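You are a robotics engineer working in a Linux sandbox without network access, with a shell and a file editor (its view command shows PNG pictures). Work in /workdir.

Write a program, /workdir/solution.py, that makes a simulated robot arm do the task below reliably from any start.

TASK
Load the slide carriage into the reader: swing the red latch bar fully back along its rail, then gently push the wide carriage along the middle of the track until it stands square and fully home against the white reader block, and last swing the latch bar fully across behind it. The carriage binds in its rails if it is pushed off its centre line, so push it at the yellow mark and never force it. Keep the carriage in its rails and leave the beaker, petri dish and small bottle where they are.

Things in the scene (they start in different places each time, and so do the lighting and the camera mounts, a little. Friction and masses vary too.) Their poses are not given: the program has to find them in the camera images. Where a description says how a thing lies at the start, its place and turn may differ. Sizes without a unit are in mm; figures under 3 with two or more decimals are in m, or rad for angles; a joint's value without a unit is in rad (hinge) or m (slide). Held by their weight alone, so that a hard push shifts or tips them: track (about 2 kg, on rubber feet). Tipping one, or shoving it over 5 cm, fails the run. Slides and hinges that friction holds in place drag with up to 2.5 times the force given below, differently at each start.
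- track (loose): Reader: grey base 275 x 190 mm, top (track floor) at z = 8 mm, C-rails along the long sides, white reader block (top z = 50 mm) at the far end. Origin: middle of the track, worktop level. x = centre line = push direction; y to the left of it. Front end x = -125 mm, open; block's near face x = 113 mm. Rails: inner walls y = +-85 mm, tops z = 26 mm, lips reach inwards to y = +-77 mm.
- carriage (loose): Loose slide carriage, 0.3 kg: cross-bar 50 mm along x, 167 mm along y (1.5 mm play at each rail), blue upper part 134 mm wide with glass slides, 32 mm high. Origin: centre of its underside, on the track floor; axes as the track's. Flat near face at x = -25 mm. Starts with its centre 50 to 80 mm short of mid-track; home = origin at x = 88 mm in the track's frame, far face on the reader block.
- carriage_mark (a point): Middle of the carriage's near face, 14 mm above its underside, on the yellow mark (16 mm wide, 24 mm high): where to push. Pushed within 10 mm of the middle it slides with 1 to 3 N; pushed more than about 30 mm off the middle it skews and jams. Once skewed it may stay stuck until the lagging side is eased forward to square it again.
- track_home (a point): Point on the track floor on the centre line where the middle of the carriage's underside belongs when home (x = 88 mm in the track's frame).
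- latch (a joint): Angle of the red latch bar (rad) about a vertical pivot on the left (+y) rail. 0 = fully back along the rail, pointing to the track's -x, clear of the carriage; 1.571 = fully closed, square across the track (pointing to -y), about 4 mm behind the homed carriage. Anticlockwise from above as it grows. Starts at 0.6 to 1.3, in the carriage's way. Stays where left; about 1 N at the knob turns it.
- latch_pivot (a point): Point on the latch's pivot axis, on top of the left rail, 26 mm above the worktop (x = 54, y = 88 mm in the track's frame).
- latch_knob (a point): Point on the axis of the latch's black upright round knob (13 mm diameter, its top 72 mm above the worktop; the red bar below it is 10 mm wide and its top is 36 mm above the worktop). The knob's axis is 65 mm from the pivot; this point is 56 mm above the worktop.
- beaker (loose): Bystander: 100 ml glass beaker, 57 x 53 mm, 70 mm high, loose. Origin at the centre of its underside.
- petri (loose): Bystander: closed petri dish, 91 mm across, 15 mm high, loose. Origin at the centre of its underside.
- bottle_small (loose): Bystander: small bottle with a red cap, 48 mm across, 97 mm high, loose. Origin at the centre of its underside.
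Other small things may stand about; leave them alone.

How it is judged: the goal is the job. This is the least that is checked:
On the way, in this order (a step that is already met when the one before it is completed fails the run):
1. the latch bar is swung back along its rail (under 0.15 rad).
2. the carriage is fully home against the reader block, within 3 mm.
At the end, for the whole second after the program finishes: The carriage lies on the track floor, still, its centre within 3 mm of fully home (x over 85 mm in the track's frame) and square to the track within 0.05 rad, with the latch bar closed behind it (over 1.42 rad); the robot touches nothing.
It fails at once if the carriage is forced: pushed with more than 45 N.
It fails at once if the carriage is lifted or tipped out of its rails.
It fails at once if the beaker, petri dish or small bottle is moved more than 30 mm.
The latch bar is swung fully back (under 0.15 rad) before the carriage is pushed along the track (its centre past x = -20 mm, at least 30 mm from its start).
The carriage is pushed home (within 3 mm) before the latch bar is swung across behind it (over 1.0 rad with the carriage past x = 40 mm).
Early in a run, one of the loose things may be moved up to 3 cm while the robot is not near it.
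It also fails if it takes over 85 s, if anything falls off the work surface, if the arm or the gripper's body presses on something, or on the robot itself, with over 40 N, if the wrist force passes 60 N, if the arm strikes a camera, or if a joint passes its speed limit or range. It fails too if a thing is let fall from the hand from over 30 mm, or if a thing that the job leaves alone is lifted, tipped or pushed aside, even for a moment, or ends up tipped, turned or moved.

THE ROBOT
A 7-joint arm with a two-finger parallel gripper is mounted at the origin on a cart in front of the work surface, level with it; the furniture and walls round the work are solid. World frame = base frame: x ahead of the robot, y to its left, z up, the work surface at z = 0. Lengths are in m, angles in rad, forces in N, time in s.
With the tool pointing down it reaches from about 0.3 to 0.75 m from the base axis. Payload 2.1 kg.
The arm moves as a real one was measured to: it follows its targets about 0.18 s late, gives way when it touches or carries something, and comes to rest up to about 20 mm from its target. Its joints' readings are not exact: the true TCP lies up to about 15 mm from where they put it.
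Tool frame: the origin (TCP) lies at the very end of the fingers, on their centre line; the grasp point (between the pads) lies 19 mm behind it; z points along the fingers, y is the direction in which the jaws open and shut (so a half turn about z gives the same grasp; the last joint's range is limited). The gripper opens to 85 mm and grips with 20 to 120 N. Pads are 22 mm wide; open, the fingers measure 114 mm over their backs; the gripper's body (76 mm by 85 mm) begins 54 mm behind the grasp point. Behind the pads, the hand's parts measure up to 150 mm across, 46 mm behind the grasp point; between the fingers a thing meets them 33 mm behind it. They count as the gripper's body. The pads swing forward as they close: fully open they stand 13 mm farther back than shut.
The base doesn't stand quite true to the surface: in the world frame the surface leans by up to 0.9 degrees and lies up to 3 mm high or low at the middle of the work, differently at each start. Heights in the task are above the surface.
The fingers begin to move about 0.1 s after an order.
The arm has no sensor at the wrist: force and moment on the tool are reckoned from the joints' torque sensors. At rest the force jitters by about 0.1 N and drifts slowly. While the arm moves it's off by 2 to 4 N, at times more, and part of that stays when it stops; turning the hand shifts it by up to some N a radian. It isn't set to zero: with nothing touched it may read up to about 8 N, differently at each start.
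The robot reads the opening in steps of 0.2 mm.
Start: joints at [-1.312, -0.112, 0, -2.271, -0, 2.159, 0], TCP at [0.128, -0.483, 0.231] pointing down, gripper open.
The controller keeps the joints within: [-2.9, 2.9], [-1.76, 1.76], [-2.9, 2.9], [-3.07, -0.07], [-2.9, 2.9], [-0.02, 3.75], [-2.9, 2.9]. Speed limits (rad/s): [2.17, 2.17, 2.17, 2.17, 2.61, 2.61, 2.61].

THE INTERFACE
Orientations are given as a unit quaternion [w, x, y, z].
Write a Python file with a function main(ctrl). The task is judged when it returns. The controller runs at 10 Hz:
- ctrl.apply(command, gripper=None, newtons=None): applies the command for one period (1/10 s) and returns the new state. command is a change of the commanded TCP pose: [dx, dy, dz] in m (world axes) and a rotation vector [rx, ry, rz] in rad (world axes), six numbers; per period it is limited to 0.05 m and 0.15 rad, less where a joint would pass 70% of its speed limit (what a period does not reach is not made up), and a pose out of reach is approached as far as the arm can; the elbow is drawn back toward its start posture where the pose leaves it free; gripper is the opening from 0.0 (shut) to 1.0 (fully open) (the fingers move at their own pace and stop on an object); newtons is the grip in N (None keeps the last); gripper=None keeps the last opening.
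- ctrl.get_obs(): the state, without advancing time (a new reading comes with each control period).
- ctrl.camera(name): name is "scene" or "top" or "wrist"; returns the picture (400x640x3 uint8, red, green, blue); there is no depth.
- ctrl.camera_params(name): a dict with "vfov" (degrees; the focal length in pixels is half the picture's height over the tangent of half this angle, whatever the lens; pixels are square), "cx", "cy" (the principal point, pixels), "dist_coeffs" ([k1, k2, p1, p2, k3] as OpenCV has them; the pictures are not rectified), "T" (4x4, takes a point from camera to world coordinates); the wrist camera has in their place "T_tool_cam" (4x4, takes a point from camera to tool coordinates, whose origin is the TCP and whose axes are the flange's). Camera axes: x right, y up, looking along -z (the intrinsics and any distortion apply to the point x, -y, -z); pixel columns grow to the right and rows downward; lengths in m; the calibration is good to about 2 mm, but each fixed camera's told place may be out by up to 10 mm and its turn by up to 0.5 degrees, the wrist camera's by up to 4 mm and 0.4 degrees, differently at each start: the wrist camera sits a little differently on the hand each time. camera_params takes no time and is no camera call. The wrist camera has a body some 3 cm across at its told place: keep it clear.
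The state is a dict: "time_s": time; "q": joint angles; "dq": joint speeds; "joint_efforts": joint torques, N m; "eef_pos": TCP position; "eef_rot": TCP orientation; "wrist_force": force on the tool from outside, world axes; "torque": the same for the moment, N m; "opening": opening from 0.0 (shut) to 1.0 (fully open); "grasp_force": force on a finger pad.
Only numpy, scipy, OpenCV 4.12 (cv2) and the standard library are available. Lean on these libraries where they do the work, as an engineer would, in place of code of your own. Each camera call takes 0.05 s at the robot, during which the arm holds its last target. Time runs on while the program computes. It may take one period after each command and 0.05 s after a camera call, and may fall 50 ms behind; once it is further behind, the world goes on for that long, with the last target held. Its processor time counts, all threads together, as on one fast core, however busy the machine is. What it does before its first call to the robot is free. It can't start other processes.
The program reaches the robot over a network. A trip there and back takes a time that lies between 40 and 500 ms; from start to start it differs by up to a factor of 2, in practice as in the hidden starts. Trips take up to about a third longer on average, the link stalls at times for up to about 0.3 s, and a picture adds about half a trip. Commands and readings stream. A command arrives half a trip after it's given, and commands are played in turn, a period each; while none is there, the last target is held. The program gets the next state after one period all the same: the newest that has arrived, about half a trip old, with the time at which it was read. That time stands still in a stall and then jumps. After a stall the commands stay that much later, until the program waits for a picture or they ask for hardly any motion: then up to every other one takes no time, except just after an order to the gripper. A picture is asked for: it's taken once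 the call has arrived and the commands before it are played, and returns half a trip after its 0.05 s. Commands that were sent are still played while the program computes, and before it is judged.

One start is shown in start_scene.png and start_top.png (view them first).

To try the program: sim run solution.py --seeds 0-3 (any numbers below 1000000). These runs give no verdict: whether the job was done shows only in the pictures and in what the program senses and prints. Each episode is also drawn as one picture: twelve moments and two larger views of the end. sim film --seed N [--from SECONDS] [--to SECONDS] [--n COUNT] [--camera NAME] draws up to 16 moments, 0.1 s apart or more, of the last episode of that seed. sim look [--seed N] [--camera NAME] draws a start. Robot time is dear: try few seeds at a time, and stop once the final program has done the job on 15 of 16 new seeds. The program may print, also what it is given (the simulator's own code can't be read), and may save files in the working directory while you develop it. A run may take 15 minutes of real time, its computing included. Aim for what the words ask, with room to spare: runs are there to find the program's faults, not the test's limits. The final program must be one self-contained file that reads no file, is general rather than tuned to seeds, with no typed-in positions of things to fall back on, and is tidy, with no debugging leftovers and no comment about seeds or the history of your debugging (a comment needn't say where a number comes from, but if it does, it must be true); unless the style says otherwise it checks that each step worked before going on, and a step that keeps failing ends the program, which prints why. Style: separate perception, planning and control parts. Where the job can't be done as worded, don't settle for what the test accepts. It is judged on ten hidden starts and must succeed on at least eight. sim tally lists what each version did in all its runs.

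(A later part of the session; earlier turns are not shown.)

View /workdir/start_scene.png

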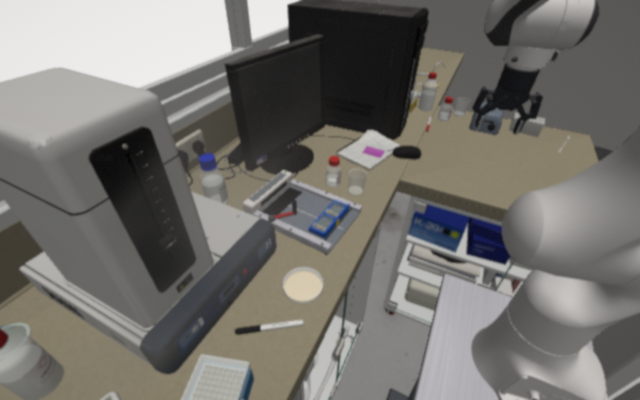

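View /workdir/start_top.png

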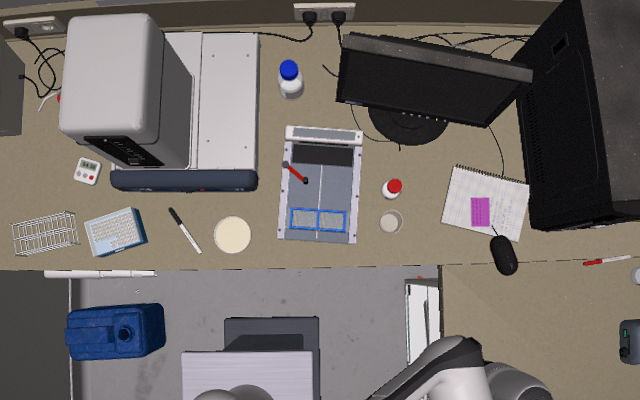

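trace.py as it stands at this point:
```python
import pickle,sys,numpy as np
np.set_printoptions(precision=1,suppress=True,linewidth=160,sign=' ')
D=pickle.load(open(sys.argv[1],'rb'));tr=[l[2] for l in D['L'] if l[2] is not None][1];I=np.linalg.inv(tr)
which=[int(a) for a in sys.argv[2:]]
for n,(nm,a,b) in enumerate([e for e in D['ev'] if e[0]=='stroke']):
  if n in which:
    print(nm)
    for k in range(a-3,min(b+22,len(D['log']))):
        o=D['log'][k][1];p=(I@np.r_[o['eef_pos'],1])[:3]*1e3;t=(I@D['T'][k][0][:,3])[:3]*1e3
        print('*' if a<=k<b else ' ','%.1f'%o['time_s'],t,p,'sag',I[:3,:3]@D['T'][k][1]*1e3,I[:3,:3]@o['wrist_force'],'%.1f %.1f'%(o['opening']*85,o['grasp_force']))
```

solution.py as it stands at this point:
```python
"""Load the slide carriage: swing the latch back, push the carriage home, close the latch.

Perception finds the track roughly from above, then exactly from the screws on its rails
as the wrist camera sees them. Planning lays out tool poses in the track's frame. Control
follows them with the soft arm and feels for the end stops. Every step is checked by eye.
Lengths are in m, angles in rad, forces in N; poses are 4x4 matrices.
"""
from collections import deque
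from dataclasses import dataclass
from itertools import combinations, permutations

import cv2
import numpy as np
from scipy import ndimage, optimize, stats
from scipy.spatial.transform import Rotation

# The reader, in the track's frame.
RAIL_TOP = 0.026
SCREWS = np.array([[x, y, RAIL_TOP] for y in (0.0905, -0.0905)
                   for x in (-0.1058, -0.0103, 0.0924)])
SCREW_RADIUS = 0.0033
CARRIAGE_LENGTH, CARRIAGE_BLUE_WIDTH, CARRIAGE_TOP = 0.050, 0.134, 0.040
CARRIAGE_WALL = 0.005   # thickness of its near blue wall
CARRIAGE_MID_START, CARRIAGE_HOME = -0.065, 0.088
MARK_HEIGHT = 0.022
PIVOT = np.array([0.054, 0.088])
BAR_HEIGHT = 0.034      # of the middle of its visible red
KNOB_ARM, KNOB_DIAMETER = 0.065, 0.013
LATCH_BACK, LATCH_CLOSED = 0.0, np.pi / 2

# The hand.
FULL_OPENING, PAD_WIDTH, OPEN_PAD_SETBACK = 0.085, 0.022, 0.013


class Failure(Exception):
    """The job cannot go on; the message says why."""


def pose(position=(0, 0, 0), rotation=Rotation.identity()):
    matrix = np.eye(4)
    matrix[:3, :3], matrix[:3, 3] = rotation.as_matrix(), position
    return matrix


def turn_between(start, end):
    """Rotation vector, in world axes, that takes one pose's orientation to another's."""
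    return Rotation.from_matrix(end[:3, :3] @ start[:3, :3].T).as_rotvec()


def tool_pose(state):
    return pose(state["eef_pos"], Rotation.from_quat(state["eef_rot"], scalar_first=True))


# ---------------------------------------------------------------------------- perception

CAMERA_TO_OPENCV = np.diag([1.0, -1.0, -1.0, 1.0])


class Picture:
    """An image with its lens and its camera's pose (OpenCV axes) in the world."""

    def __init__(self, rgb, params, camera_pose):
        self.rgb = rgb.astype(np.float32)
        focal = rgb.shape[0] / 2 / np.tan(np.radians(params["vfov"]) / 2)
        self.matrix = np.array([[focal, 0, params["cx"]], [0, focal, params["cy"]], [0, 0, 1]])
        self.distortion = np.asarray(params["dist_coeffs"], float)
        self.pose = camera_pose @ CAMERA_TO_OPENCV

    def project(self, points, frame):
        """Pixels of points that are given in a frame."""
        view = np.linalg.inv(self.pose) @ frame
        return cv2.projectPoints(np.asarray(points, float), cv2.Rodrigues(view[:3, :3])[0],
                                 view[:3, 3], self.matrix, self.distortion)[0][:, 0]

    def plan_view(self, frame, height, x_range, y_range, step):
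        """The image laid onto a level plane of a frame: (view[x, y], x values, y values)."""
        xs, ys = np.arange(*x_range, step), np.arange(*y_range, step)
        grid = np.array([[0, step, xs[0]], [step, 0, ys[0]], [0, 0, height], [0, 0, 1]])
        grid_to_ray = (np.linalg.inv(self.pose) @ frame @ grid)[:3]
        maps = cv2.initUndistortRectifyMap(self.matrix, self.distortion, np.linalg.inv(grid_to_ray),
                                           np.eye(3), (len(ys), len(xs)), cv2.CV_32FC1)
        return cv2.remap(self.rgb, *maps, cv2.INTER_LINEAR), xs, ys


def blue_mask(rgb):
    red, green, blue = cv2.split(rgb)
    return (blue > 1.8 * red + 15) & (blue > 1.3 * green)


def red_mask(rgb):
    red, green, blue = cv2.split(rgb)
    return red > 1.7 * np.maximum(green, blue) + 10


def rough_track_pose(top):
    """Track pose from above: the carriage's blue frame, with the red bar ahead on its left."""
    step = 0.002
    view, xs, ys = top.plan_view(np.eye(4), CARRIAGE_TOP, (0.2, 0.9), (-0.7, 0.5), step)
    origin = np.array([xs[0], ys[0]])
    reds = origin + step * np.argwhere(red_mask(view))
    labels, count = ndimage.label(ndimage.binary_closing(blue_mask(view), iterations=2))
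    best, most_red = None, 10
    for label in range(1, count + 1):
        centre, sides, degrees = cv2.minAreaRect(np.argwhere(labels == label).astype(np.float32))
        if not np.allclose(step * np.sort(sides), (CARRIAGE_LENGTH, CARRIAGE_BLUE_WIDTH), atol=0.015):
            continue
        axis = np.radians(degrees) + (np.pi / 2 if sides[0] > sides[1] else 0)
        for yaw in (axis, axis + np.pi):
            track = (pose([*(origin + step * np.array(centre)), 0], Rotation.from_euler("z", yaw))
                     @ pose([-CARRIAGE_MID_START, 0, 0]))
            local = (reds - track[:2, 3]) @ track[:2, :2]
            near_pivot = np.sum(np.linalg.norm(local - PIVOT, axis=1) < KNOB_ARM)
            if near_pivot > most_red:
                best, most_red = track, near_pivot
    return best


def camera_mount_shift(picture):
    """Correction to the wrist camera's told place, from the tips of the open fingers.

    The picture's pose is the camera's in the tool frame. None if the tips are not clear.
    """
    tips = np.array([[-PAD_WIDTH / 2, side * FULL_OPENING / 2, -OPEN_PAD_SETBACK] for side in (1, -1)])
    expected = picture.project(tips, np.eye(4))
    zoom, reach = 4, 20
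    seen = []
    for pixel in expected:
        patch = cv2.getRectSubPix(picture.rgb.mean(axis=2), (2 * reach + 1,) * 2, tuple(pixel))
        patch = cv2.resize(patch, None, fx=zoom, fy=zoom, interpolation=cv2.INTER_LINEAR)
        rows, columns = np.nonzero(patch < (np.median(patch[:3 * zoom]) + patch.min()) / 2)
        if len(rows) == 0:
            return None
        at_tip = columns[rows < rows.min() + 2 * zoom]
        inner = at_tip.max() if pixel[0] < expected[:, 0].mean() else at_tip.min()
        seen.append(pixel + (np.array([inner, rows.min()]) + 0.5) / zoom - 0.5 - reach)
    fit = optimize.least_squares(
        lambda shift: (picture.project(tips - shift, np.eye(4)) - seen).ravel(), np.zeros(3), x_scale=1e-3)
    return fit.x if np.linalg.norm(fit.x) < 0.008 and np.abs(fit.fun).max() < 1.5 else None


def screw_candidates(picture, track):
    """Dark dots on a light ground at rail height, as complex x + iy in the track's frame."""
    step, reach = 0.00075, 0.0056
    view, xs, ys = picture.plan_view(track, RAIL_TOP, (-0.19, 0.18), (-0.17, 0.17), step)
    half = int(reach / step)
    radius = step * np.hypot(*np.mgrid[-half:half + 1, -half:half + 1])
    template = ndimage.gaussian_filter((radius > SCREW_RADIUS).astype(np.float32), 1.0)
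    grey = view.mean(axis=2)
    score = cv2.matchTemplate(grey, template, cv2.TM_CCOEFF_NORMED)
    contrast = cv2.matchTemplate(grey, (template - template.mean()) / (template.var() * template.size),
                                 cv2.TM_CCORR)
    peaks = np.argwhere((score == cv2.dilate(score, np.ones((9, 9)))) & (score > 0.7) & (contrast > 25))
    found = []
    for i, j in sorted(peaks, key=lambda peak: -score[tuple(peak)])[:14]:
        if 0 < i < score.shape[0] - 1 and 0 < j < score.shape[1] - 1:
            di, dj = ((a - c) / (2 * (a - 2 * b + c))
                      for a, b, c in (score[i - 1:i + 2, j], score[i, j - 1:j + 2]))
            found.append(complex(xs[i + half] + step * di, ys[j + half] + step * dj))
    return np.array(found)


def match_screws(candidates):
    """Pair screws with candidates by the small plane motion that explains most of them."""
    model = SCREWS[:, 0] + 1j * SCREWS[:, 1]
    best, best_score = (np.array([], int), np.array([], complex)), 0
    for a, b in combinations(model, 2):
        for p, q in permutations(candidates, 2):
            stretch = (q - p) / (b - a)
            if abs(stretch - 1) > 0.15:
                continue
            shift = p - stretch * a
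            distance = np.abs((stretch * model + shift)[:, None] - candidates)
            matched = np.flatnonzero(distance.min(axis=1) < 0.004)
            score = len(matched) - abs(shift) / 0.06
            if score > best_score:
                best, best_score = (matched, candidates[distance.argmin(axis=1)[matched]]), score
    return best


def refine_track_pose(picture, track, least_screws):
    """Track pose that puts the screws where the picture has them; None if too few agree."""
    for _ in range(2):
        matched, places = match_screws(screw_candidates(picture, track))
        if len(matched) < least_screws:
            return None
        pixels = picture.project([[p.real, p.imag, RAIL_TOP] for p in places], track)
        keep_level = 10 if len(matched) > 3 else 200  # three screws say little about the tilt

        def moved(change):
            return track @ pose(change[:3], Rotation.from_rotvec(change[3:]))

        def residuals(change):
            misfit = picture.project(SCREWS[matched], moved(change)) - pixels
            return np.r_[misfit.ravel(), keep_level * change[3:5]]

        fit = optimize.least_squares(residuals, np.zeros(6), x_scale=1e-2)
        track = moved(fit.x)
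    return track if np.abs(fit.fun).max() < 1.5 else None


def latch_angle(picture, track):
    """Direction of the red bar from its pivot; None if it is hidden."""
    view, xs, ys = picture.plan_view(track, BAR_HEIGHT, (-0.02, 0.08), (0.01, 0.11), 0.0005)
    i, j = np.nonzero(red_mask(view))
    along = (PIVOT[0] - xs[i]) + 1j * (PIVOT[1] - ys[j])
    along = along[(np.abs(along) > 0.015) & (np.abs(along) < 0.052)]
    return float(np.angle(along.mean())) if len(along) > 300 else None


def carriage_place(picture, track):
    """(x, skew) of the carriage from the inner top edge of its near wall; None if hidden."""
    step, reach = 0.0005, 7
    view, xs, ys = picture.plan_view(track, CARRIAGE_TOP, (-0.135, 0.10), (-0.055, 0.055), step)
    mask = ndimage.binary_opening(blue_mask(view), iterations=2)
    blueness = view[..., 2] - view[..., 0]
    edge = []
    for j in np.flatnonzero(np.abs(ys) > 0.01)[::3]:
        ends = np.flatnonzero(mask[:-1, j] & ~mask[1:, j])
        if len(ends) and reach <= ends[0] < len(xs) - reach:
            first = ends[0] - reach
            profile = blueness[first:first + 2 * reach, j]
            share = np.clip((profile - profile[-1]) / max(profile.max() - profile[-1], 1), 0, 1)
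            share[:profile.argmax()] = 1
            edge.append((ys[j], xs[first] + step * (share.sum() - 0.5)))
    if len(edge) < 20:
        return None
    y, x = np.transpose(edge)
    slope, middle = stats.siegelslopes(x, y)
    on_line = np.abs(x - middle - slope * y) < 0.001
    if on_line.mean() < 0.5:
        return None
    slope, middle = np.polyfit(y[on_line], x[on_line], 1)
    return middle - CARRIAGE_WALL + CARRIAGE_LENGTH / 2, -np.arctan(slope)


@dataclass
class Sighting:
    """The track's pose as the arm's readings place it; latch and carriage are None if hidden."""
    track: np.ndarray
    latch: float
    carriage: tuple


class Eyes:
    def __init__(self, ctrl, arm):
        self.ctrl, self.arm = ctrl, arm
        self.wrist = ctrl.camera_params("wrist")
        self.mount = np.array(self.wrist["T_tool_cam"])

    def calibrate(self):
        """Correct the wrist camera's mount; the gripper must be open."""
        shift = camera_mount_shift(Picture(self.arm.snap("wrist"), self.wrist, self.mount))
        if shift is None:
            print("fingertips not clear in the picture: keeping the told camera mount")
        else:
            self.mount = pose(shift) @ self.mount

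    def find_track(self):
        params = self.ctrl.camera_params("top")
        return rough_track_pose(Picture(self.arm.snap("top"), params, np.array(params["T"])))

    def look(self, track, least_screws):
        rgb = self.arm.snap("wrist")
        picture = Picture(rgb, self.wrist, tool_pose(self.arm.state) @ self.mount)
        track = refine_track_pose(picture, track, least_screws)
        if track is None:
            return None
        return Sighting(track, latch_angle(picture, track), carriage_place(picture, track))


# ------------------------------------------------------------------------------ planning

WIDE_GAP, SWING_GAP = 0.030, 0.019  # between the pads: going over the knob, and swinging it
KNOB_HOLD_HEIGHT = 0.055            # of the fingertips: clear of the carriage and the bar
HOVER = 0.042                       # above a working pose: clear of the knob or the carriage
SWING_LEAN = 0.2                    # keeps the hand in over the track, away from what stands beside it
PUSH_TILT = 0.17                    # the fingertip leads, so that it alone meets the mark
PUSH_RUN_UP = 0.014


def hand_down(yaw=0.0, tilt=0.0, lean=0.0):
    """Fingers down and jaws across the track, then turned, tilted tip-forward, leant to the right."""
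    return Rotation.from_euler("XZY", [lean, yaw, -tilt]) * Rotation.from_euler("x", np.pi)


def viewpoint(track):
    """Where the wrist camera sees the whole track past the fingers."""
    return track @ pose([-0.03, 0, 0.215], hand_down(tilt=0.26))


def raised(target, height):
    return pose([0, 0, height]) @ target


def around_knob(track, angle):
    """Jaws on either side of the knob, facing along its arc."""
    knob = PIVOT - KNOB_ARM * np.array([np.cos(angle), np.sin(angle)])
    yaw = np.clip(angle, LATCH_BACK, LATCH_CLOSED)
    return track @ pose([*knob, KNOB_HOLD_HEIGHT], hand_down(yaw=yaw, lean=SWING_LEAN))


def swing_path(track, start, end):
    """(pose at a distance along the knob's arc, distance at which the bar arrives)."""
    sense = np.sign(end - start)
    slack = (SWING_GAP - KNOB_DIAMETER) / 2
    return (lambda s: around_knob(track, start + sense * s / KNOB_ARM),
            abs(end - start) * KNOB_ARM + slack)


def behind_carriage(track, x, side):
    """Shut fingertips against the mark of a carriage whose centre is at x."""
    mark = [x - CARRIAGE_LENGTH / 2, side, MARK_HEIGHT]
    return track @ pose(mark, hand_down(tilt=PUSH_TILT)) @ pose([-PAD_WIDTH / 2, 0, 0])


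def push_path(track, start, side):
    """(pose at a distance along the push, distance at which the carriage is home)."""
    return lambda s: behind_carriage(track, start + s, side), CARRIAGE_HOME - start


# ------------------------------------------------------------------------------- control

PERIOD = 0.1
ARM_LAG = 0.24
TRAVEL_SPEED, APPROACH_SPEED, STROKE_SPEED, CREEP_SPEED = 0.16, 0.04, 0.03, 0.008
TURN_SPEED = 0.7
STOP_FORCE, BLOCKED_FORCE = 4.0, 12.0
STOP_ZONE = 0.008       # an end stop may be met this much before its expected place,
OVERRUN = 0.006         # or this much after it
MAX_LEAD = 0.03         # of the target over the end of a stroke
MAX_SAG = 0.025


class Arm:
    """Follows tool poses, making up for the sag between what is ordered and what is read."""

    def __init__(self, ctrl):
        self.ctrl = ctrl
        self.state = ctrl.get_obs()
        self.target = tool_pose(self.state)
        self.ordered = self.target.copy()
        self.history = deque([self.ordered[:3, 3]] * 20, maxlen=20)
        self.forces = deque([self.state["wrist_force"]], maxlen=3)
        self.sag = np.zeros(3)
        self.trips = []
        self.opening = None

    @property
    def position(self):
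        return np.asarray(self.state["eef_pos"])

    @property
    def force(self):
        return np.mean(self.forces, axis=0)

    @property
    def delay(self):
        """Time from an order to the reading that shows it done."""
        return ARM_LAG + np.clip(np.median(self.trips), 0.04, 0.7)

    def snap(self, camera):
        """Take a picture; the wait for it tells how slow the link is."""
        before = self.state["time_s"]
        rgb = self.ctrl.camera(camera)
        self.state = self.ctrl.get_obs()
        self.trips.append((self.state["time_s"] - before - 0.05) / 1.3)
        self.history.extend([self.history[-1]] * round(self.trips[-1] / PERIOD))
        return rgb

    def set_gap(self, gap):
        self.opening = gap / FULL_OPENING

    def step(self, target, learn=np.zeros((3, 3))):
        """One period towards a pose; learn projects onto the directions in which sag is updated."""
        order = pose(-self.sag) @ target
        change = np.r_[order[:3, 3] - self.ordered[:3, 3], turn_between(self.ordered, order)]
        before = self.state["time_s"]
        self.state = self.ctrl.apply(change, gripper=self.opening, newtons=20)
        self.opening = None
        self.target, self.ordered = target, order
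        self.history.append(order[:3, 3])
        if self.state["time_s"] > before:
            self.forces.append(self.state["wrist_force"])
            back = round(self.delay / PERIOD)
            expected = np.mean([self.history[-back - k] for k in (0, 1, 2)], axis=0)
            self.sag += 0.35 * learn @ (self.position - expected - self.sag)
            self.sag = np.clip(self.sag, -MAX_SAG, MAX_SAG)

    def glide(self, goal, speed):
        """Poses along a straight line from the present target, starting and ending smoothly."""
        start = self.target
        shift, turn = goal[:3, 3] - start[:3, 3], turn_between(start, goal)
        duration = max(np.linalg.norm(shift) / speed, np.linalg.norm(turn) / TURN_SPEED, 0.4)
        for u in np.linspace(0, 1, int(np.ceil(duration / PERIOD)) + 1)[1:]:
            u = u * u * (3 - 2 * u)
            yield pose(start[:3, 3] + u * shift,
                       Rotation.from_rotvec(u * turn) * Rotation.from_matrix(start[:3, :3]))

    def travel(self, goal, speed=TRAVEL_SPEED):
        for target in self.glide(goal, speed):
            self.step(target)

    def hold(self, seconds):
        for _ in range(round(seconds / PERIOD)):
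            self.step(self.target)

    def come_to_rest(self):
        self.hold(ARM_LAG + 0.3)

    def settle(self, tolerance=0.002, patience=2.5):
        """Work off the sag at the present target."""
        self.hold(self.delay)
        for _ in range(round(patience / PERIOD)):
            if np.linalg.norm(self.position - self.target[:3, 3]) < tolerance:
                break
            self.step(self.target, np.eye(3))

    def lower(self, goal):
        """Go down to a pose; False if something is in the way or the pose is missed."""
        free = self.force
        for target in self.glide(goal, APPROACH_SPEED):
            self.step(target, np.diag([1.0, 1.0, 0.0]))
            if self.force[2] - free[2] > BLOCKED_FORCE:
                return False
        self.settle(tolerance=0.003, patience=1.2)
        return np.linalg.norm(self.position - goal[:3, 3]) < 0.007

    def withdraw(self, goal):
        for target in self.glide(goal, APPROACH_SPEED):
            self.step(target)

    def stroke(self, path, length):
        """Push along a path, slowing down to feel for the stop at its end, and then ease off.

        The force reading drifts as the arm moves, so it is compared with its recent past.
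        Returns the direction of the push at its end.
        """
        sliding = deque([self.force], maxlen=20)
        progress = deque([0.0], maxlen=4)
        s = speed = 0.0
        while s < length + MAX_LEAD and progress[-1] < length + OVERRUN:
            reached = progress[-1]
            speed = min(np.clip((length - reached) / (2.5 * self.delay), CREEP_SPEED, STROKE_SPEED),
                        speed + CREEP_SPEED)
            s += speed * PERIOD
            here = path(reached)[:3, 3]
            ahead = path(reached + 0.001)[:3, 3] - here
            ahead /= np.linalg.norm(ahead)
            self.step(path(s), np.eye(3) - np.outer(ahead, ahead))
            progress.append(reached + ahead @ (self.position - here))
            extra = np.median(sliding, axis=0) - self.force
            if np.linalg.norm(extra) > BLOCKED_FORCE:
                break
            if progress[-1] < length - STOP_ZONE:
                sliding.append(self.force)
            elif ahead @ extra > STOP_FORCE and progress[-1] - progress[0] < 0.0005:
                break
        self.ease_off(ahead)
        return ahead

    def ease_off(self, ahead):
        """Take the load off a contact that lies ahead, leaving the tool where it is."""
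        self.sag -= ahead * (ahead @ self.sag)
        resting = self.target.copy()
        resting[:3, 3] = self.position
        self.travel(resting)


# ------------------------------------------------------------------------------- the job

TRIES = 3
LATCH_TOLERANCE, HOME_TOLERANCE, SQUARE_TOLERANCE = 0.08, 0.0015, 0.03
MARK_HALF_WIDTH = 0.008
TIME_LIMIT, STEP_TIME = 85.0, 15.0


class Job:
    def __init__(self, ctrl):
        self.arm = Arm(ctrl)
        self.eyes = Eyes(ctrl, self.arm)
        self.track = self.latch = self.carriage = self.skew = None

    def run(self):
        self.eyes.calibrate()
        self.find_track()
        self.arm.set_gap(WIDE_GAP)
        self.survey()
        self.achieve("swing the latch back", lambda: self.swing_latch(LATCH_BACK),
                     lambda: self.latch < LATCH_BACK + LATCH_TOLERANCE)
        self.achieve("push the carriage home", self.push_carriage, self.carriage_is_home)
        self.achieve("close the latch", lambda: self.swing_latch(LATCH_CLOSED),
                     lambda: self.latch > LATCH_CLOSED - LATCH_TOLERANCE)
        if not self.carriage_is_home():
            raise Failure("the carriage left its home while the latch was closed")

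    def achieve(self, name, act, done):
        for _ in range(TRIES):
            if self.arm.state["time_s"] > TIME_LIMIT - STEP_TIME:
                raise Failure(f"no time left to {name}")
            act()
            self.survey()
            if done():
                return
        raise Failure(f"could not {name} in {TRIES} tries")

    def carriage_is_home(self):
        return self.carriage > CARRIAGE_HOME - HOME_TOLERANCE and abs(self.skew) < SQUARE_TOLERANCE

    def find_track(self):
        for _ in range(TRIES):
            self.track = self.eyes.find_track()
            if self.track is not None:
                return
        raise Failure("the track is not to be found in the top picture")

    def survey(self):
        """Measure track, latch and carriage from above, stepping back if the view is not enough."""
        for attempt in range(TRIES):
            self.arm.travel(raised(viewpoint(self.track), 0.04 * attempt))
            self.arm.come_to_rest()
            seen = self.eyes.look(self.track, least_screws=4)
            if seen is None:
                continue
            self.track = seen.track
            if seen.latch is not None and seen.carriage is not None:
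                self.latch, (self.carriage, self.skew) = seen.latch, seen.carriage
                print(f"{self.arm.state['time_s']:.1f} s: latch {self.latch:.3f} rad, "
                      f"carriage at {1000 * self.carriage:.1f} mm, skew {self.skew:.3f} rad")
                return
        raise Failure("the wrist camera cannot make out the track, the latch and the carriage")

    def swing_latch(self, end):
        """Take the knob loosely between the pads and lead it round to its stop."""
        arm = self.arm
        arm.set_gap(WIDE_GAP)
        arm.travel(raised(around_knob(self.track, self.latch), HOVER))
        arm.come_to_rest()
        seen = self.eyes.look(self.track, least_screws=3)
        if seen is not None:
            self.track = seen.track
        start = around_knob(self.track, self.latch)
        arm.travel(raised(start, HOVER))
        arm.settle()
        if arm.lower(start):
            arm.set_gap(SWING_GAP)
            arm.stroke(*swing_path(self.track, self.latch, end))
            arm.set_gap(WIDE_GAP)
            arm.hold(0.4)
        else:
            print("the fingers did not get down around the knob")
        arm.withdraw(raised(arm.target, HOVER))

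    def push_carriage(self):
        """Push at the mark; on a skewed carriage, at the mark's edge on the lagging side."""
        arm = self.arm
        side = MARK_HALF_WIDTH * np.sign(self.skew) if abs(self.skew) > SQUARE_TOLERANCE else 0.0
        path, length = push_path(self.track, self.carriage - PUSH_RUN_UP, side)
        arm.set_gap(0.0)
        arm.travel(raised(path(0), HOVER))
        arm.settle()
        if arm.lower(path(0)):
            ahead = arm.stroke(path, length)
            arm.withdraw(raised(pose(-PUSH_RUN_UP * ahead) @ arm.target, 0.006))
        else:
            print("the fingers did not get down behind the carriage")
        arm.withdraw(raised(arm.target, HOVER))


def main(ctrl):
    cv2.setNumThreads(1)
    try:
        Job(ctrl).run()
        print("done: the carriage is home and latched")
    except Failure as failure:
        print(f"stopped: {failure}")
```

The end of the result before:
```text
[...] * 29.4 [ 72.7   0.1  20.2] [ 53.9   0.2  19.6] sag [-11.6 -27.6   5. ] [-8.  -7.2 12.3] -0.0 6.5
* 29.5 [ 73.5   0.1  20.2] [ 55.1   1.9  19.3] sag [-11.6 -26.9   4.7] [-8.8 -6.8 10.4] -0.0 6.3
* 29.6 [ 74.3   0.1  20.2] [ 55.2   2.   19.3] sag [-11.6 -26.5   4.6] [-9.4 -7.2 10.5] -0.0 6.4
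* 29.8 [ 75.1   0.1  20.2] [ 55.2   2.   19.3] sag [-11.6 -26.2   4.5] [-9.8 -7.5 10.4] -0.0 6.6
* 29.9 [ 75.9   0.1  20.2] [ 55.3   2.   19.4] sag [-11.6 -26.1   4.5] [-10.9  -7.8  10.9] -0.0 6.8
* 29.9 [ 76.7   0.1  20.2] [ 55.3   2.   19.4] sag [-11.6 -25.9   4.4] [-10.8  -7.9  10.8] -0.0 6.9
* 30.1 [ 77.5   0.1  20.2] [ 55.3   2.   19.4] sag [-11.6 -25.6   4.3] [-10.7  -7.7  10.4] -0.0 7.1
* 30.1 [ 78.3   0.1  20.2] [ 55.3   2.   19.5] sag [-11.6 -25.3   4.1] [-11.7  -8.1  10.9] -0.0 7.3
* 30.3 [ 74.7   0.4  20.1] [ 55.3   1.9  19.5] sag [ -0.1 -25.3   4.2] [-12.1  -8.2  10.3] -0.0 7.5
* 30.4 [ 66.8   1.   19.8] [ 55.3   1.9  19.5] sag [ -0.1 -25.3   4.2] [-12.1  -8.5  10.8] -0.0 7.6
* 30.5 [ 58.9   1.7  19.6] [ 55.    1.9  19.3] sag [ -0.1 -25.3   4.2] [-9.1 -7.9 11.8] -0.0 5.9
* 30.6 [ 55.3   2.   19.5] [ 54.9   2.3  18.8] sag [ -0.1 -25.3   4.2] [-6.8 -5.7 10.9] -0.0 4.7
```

```bash
cd /workdir; python3 - <<'E'
s=open('solution.py').read()
def rep(a,b):
    global s
    assert s.count(a)==1,a
    s=s.replace(a,b)
def between(a,b,new):
    global s
    i=s.index(a);j=s.index(b,i);s=s[:i]+new+s[j:]
between("    def stroke(self","# ------------------------------------------------------------------------------- the job",'''    def stroke(self, path, length, steer):
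        """Push along a path, slowing down to feel for the stop at its end, and then ease off.

        With steer, sag across the path is corrected on the way; without it the arm stays a
        passive spring sideways. Gives up if blocked. Returns the last direction of the push.
        """
        free = self.force
        sliding = deque([free], maxlen=8)
        progress = deque([0.0], maxlen=4)
        s = speed = 0.0
        while s < length + MAX_LEAD and progress[-1] < length + OVERRUN:
            reached = progress[-1]
            near_stop = reached > length - STOP_ZONE
            speed = min(np.clip((length - reached) / (2.5 * self.delay), CREEP_SPEED, STROKE_SPEED),
                        speed + CREEP_SPEED)
            s += speed * PERIOD
            here = path(reached)[:3, 3]
            ahead = path(reached + 0.001)[:3, 3] - here
            ahead /= np.linalg.norm(ahead)
            across = np.eye(3) - np.outer(ahead, ahead)
            self.step(path(s), across if steer and not near_stop else NO_DIRECTIONS)
            progress.append(reached + ahead @ (self.position - here))

            turned = np.linalg.norm(turn_between(path(0), self.target))
            if np.linalg.norm(self.force - free) > BLOCKED_FORCE + FORCE_DRIFT * turned:
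                break
            if not near_stop:
                sliding.append(self.force)
            elif (ahead @ (np.median(sliding, axis=0) - self.force) > STOP_FORCE
                  and progress[-1] - progress[0] < STALL):
                break
        self.ease_off(ahead)
        return ahead

    def drop_sag(self, direction):
        """Stop correcting for sag in one direction."""
        self.sag -= direction * (direction @ self.sag)

    def ease_off(self, ahead):
        """Take the load off a contact that lies ahead, leaving the tool where it is."""
        self.drop_sag(ahead)
        resting = self.target.copy()
        resting[:3, 3] = self.position
        self.travel(resting)


''')
rep("STOP_FORCE, BLOCKED_FORCE = 4.0, 12.0\n","""STOP_FORCE, BLOCKED_FORCE = 4.0, 10.0
FORCE_DRIFT = 5.0       # of the force reading, per radian that the hand turns
STALL = 0.0005          # progress in three periods below which the tool has stopped
""")
rep("MAX_SAG = 0.025\n","MAX_SAG = 0.025\nNO_DIRECTIONS, LEVEL_DIRECTIONS, ALL_DIRECTIONS = np.zeros((3, 3)), np.diag([1.0, 1.0, 0.0]), np.eye(3)\n")
rep("learn=np.zeros((3, 3))","learn=NO_DIRECTIONS")
rep("self.step(self.target, np.eye(3))","self.step(self.target, ALL_DIRECTIONS)")
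rep("self.step(target, np.diag([1.0, 1.0, 0.0]))","self.step(target, LEVEL_DIRECTIONS)")
rep("self.latch, end))","self.latch, end), steer=True)")
rep("""            ahead = arm.stroke(path, length)
""","""            arm.drop_sag(self.track[:3, 1])  # any side load would bind the carriage in its rails
            ahead = arm.stroke(path, length, steer=False)
""")
open('solution.py','w').write(s)
E
cat solution.py tail.py > dev.py; for s in 35 16 11; do sim run dev.py --seeds $s | grep -v look | tee o.txt; f=$(grep -o 'd/run.*' o.txt); python3 trace.py $f 1 | awk 'NR%4==0'; done
```

```text
seed 35: ran (55.15 s, 0.36 s of it while the program computed)
  peaks (forces smoothed over 0.04 s; joint_speed as a share of its limit): {'wrist_N': 10.83, 'joint_speed': 0.36}
  printed:
      mount [-4.2  1.7 -0.7]
    3.9 s: latch 1.185 rad, carriage at -78.2 mm, skew -0.001 rad
      9.6 lower True [-0.5  0.3  0.7] sag [-7.4  5.1 -2. ]
      15.2 stroke end at [-6.6 94.8 55.3] lead [ 5.7 19.9  8.4] delay 0.36
    18.8 s: latch -0.017 rad, carriage at -78.1 mm, skew -0.001 rad
      23.7 lower True [-2.4  1.5  0.7] sag [-5.9  4.6  1. ]
      32.7 stroke end at [55.   0.9 20.7] lead [24.   1.2 -1.5] delay 0.36
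    36.4 s: latch -0.014 rad, carriage at 87.9 mm, skew -0.002 rad
      42.8 lower True [-2.3  0.4  1.5] sag [-8.2 -0.4 -0.9]
      48.8 stroke end at [55.9 22.7 53.5] lead [20.8 -0.5  1.9] delay 0.36
    53.7 s: latch 1.549 rad, carriage at 87.8 mm, skew -0.001 rad
    done: the carriage is home and latched
    d/run_33415.pkl
seed 35 drawn, picture: /workdir/pics/film_10_35.png
1 run
  23.7 [-128.6   -0.1   19.3] [-130.8    1.6   20. ] sag [-5.4  5.1  1.2] [-0.7  2.4  0.4] 0.0 0.0
* 24.1 [-120.8   -0.2   19.3] [-127.6    3.6   19.5] sag [-5.4  0.   1.2] [-1.3 -0.1 -0.7] 0.0 0.0
* 24.5 [-108.8   -0.2   19.3] [-119.7    3.3   20.1] sag [-5.4  0.   1.2] [-1.7  0.4  0.9] 0.0 0.0
* 24.9 [-96.8  -0.2  19.3] [-109.     1.    19.7] sag [-5.4  0.   1.2] [-2.2  2.7  1.8] -0.0 0.7
* 25.3 [-84.8  -0.3  19.3] [-97.7   0.2  19.7] sag [-5.4  0.   1.2] [-2.1  1.9 -0.1] -0.0 0.6
* 25.7 [-72.8  -0.3  19.3] [-85.1  -0.2  19.6] sag [-5.4  0.   1.2] [-2.9 -0.7  2.2] -0.0 0.6
* 26.1 [-60.8  -0.3  19.3] [-72.7   0.2  19.6] sag [-5.4  0.   1.2] [-2.1  0.8  1.3] -0.0 0.6
* 26.5 [-48.8  -0.4  19.3] [-60.    0.7  19.6] sag [-5.4  0.   1.2] [-0.9  1.   0.3] -0.0 0.6
* 26.9 [-36.8  -0.4  19.3] [-47.9   0.7  19.6] sag [-5.4  0.   1.2] [-3.7  0.3  0.5] -0.0 0.7
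* 27.3 [-24.8  -0.4  19.3] [-36.1   0.3  19.6] sag [-5.4  0.   1.2] [-2.4  1.7  0.6] -0.0 0.8
* 27.7 [-12.8  -0.5  19.3] [-24.4  -0.3  19.6] sag [-5.4  0.   1.2] [-2.5  0.   0.7] -0.0 0.9
* 28.1 [-0.8 -0.5 19.3] [-12.7  -1.   19.6] sag [-5.4  0.   1.2] [-3.6 -0.9  2.3] -0.0 1.0
* 28.5 [11.2 -0.6 19.3] [-1.4 -1.8 19.6] sag [-5.4  0.   1.2] [-3.5  0.6  0.6] -0.0 1.2
* 28.9 [23.2 -0.6 19.3] [10.2 -2.  19.6] sag [-5.4  0.   1.2] [-4.3 -0.8  1.7] -0.0 1.3
* 29.3 [35.2 -0.6 19.3] [21.8 -2.2 19.6] sag [-5.4  0.   1.2] [-2.8 -0.6  0.8] -0.0 1.3
* 29.7 [46.  -0.7 19.3] [33.9 -2.4 19.7] sag [-5.4  0.   1.2] [-3.8 -0.8  1.8] -0.0 1.4
* 30.1 [52.  -0.7 19.3] [43.7 -2.6 19.6] sag [-5.4  0.   1.2] [-4.8 -0.3  0.3] -0.0 1.4
* 30.5 [55.3 -0.7 19.3] [48.6 -2.6 19.6] sag [-5.4  0.   1.2] [-5.9 -0.7  3.3] -0.0 1.6
* 30.9 [58.5 -0.7 19.3] [52.8 -0.4 19.7] sag [-5.4  0.   1.2] [-3.   0.4  1.6] -0.0 1.0
* 31.3 [61.7 -0.7 19.3] [ 54.2   0.3  19.7] sag [-5.4  0.   1.2] [-2.8 -0.4  2.4] -0.0 2.0
* 31.7 [64.9 -0.7 19.3] [ 54.2   0.3  19.7] sag [-5.4  0.   1.2] [-4.6 -0.5  2.3] -0.0 2.7
* 32.1 [68.1 -0.7 19.3] [ 54.3   0.3  19.8] sag [-5.4  0.   1.2] [-6.1  0.6  3.5] -0.0 3.4
* 32.5 [71.3 -0.7 19.3] [ 54.3   0.2  19.8] sag [-5.4  0.   1.2] [-7.1  1.1  5.3] -0.0 4.1
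* 32.9 [63.6 -0.3 19.6] [ 54.3   0.2  19.9] sag [-0.   0.   1.2] [-9.3  1.   4.4] -0.0 4.7
  33.3 [ 47.3   0.2  22.9] [ 53.7   0.1  19.2] sag [-0.   0.   1.2] [-1.3  1.8  0.4] -0.0 0.2
  33.7 [ 40.4   0.1  29.5] [46.7 -0.4 15. ] sag [-0.   0.   1.2] [-1.3  2.2 -0.6] 0.0 0.0
  34.1 [40.6 -0.3 49.7] [45.9 -2.6 24.9] sag [-0.   0.   1.2] [ 0.5  1.3 -1.7] 0.0 0.0
  34.5 [40.7 -0.6 66.9] [48.2 -3.7 46.8] sag [-0.   0.   1.2] [-0.1  1.4  0.1] 0.0 0.0
  34.9 [27.7 -0.5 94.6] [47.7 -3.2 60.8] sag [-0.   0.   1.2] [-1.4  1.7 -2.6] 0.0 0.0
  35.3 [ -9.2  -0.3 170.2] [ 29.4  -8.5 102.4] sag [-0.   0.   1.2] [-1.2  1.  -2.4] 0.0 0.0
seed 16: ran (51.34 s, 0.51 s of it while the program computed)
  peaks (forces smoothed over 0.04 s; joint_speed as a share of its limit): {'wrist_N': 8.6, 'joint_speed': 0.44}
  printed:
      mount [-3.6  0.2  3.8]
    4.4 s: latch 0.669 rad, carriage at -62.2 mm, skew 0.000 rad
      9.7 lower True [-1.1  0.4  2.5] sag [-9.1  0.8 -1. ]
      14.1 stroke end at [-9.2 94.1 54.5] lead [ 3.4 15.8  7.6] delay 0.35
    17.8 s: latch -0.007 rad, carriage at -62.1 mm, skew 0.000 rad
      22.4 lower True [-0.2 -1.1 -0.1] sag [-8.3  4.3  0.5]
      29.6 stroke end at [52.2 -2.1 20.5] lead [19.6 -1.6 -0.7] delay 0.35
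    33.4 s: latch -0.005 rad, carriage at 88.0 mm, skew -0.001 rad
      39.5 lower True [-1.   1.1  1.9] sag [-9.1 -0.8 -1.2]
      45.0 stroke end at [56.2 24.3 54.9] lead [18.4 -5.8  0.6] delay 0.38
    49.9 s: latch 1.568 rad, carriage at 88.1 mm, skew 0.002 rad
    done: the carriage is home and latched
    d/run_86883.pkl
seed 16 drawn, picture: /workdir/pics/film_11_16.png
1 run
  22.4 [-111.1    0.8   19.8] [-111.1   -0.3   19.7] sag [-8.9  2.7  0.6] [ 3.5  0.4  0.5] 0.0 0.0
* 22.8 [-103.3    0.7   19.9] [-109.3    0.8   19.9] sag [-8.9  0.   0.6] [ 3.3  3.4  0.4] 0.0 0.0
* 23.2 [-91.3   0.7  19.9] [-99.4   0.5  21.2] sag [-8.9  0.   0.6] [ 4.4  2.2  2.3] 0.0 0.0
* 23.6 [-79.3   0.7  19.9] [-88.4  -0.4  20.9] sag [-8.9  0.   0.6] [ 3.8  2.7  2.5] 0.0 0.6
* 24.0 [-67.3   0.7  20. ] [-76.3  -1.2  20.8] sag [-8.9  0.   0.6] [ 2.3  1.3  2.9] 0.0 0.6
* 24.4 [-55.3   0.6  20. ] [-64.3  -1.8  20.8] sag [-8.9  0.   0.6] [ 1.6  2.6  2.9] 0.0 0.6
* 24.8 [-43.3   0.6  20. ] [-52.6  -1.7  20.7] sag [-8.9  0.   0.6] [ 2.7  3.7  3.2] 0.0 0.6
* 25.2 [-31.3   0.6  20. ] [-40.4  -1.6  20.7] sag [-8.9  0.   0.6] [ 2.5  1.5  3.2] -0.0 0.8
* 25.6 [-19.3   0.5  20.1] [-28.9  -2.3  20.7] sag [-8.9  0.   0.6] [ 2.1  2.   3.6] -0.0 0.8
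* 26.0 [-7.3  0.5 20.1] [-17.5  -3.1  20.6] sag [-8.9  0.   0.6] [ 2.7  1.3  3.8] -0.0 1.0
* 26.4 [  4.7   0.5  20.1] [-6.2 -3.5 20.6] sag [-8.9  0.   0.6] [-0.2  1.5  2.9] -0.0 1.2
* 26.8 [ 16.7   0.5  20.2] [ 5.4 -3.9 20.5] sag [-8.9  0.   0.6] [ 3.8  1.9  5. ] -0.0 1.3
* 27.2 [ 28.7   0.4  20.2] [17.2 -4.  20.6] sag [-8.9  0.   0.6] [ 1.3  0.3  4.4] -0.0 1.3
* 27.6 [ 40.7   0.4  20.2] [28.9 -4.4 20.5] sag [-8.9  0.   0.6] [ 0.9  1.   2.8] -0.0 1.4
* 28.0 [ 49.8   0.4  20.3] [40.4 -4.5 20.5] sag [-8.9  0.   0.6] [ 1.2 -0.1  3.7] -0.0 1.6
* 28.4 [ 54.1   0.4  20.3] [49.3 -3.7 20.5] sag [-8.9  0.   0.6] [ 1.9  1.6  3.3] -0.0 1.0
* 28.8 [ 57.3   0.4  20.3] [52.9 -1.6 20.4] sag [-8.9  0.   0.6] [ 0.4  1.9  4.8] -0.0 1.9
* 29.2 [ 60.5   0.4  20.3] [53.  -1.6 20.5] sag [-8.9  0.   0.6] [-0.8  1.6  5.9] -0.0 2.6
* 29.6 [ 63.7   0.4  20.3] [53.  -1.7 20.6] sag [-8.9  0.   0.6] [-3.1  1.4  6.3] -0.0 3.4
* 30.0 [53.  -1.7 20.6] [52.9 -1.8 20.5] sag [-0.  -0.   0.7] [-1.5  1.5  6.9] -0.0 2.7
  30.4 [39.1 -1.8 26.5] [51.4 -1.7 18.4] sag [-0.  -0.   0.7] [ 3.5  2.7  2.8] 0.0 0.0
  30.8 [39.3 -2.  39.2] [43.6 -0.9 18.2] sag [-0.  -0.   0.7] [ 5.   1.8  2.4] 0.0 0.0
  31.2 [39.7 -2.5 60.9] [47.7 -1.6 34.8] sag [-0.  -0.   0.7] [ 3.4  1.5  1.7] 0.0 0.0
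  31.6 [38.2 -2.6 71.9] [48.3 -1.8 56.5] sag [-0.  -0.   0.7] [ 5.4  2.1  2.2] 0.0 0.0
  32.0 [  9.8  -1.3 131.8] [45.  -1.6 69. ] sag [-0.  -0.   0.7] [ 5.3  3.2  1.9] 0.0 0.0
seed 11: ran (50.57 s, 0.6 s of it while the program computed)
  peaks (forces smoothed over 0.04 s; joint_speed as a share of its limit): {'wrist_N': 7.16, 'joint_speed': 0.47}
  printed:
      mount [-5.   2.1  0.3]
    4.1 s: latch 0.823 rad, carriage at -76.6 mm, skew -0.000 rad
      9.0 lower True [-0.4  0.3  1.4] sag [-9.4  1.4 -3.1]
      13.8 stroke end at [-9.7 94.1 54.6] lead [ 6.8 14.   8.1] delay 0.31
    17.4 s: latch -0.016 rad, carriage at -76.4 mm, skew -0.001 rad
      22.1 lower True [-0.1 -1.7 -0.4] sag [-7.7  4.9  0.9]
      29.6 stroke end at [52.  -3.9 20. ] lead [16.6 -1.5 -0.6] delay 0.31
    33.2 s: latch -0.017 rad, carriage at 87.8 mm, skew -0.001 rad
      38.8 lower True [-1.5  0.6  2.3] sag [-8.8  0.4 -1.2]
      44.2 stroke end at [56.4 23.5 54.3] lead [16.7 -6.3  1.4] delay 0.31
    49.1 s: latch 1.554 rad, carriage at 87.8 mm, skew -0.000 rad
    done: the carriage is home and latched
    d/run_41658.pkl
seed 11 drawn, picture: /workdir/pics/film_12_11.png
1 run
  22.1 [-125.1    1.5   19.5] [-124.6   -0.1   19. ] sag [-8.8  2.2  1.1] [-0.8  1.9 -0.5] 0.0 0.0
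* 22.5 [-117.3    1.5   19.5] [-122.2    0.    20. ] sag [-8.8  0.   1.1] [-1.2  2.4 -0.9] 0.0 0.0
* 22.9 [-105.3    1.5   19.6] [-110.5   -0.1   20.9] sag [-8.8  0.   1.1] [-2.   0.5  0.4] 0.0 0.8
* 23.3 [-93.3   1.5  19.7] [-99.5  -0.2  20.7] sag [-8.8  0.   1.1] [-3.5  1.1 -1.7] 0.0 0.5
* 23.7 [-81.3   1.4  19.8] [-87.7  -0.4  20.6] sag [-8.8  0.   1.1] [-2.8  1.9  0.1] -0.0 0.6
* 24.1 [-69.3   1.4  19.9] [-75.8  -0.8  20.6] sag [-8.8  0.   1.1] [-3.8  1.  -0.4] -0.0 0.6
* 24.5 [-57.3   1.4  19.9] [-64.   -1.   20.6] sag [-8.8  0.   1.1] [-3.9  1.2  1.2] -0.0 0.7
* 24.9 [-45.3   1.4  20. ] [-52.   -1.2  20.6] sag [-8.8  0.   1.1] [-3.1  1.  -1.9] -0.0 0.7
* 25.3 [-33.3   1.4  20.1] [-40.1  -1.4  20.6] sag [-8.8  0.   1.1] [-3.5 -0.5 -0.3] -0.0 0.7
* 25.7 [-21.3   1.3  20.2] [-28.2  -1.6  20.6] sag [-8.8  0.   1.1] [-3.2  1.6  2.4] -0.0 0.7
* 26.1 [-9.3  1.3 20.3] [-16.3  -1.7  20.6] sag [-8.8  0.   1.1] [-4.6  1.5  0.8] -0.0 0.7
* 26.5 [  2.7   1.3  20.3] [-4.4 -1.9 20.6] sag [-8.8  0.   1.1] [-4.4  1.4  0.2] 0.0 0.7
* 26.9 [ 14.7   1.3  20.4] [ 7.5 -2.1 20.6] sag [-8.8  0.   1.1] [-3.5 -0.1 -0.6] 0.0 0.8
* 27.3 [ 26.7   1.3  20.5] [19.4 -2.3 20.6] sag [-8.8  0.   1.1] [-3.4  1.2  1.2] 0.0 0.8
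* 27.7 [ 38.7   1.2  20.6] [31.3 -2.5 20.6] sag [-8.8  0.   1.1] [-2.2 -0.2 -0.6] 0.0 0.8
* 28.1 [ 47.8   1.2  20.7] [42.8 -2.7 20.5] sag [-8.8  0.   1.1] [-3.3  1.2  1.3] 0.0 0.8
* 28.5 [ 51.8   1.2  20.7] [50.1 -2.8 20.5] sag [-8.8  0.   1.1] [-5.7  1.4  0.9] 0.0 0.9
* 28.9 [ 55.    1.2  20.7] [53.  -2.6 20.4] sag [-8.8  0.   1.1] [-4.6  0.3  1.6] 0.0 1.3
* 29.3 [ 58.2   1.2  20.7] [53.1 -2.7 20.5] sag [-8.8  0.   1.1] [-6.8 -1.   2.8] 0.0 2.0
* 29.7 [ 59.4   0.6  20.7] [53.1 -2.7 20.6] sag [-0.  -0.   1.1] [-8.3 -1.7  3.6] 0.0 2.8
  30.1 [51.  -2.7 21.5] [52.6 -2.8 20.1] sag [-0.  -0.   1.1] [-2.8  0.9  0.1] 0.0 0.0
  30.5 [39.3 -2.8 27.5] [47.4 -2.6 16.1] sag [-0.  -0.   1.1] [-0.7  2.3 -0.8] 0.0 0.0
  30.9 [39.7 -3.  44.6] [44.8 -2.6 23. ] sag [-0.  -0.   1.1] [-1.3  1.4 -1.6] 0.0 0.0
  31.3 [40.1 -3.3 64.8] [48.3 -2.9 44.2] sag [-0.  -0.   1.1] [-2.1  0.6 -1.6] 0.0 0.0
  31.7 [34.1 -2.9 81.2] [48.1 -3.  60.4] sag [-0.  -0.   1.1] [-0.3  1.  -1.3] 0.0 0.0
  32.1 [  0.3  -0.7 151.7] [36.7 -3.  92.2] sag [-0.  -0.   1.1] [-0.4  0.5 -2.6] 0.0 0.0
```

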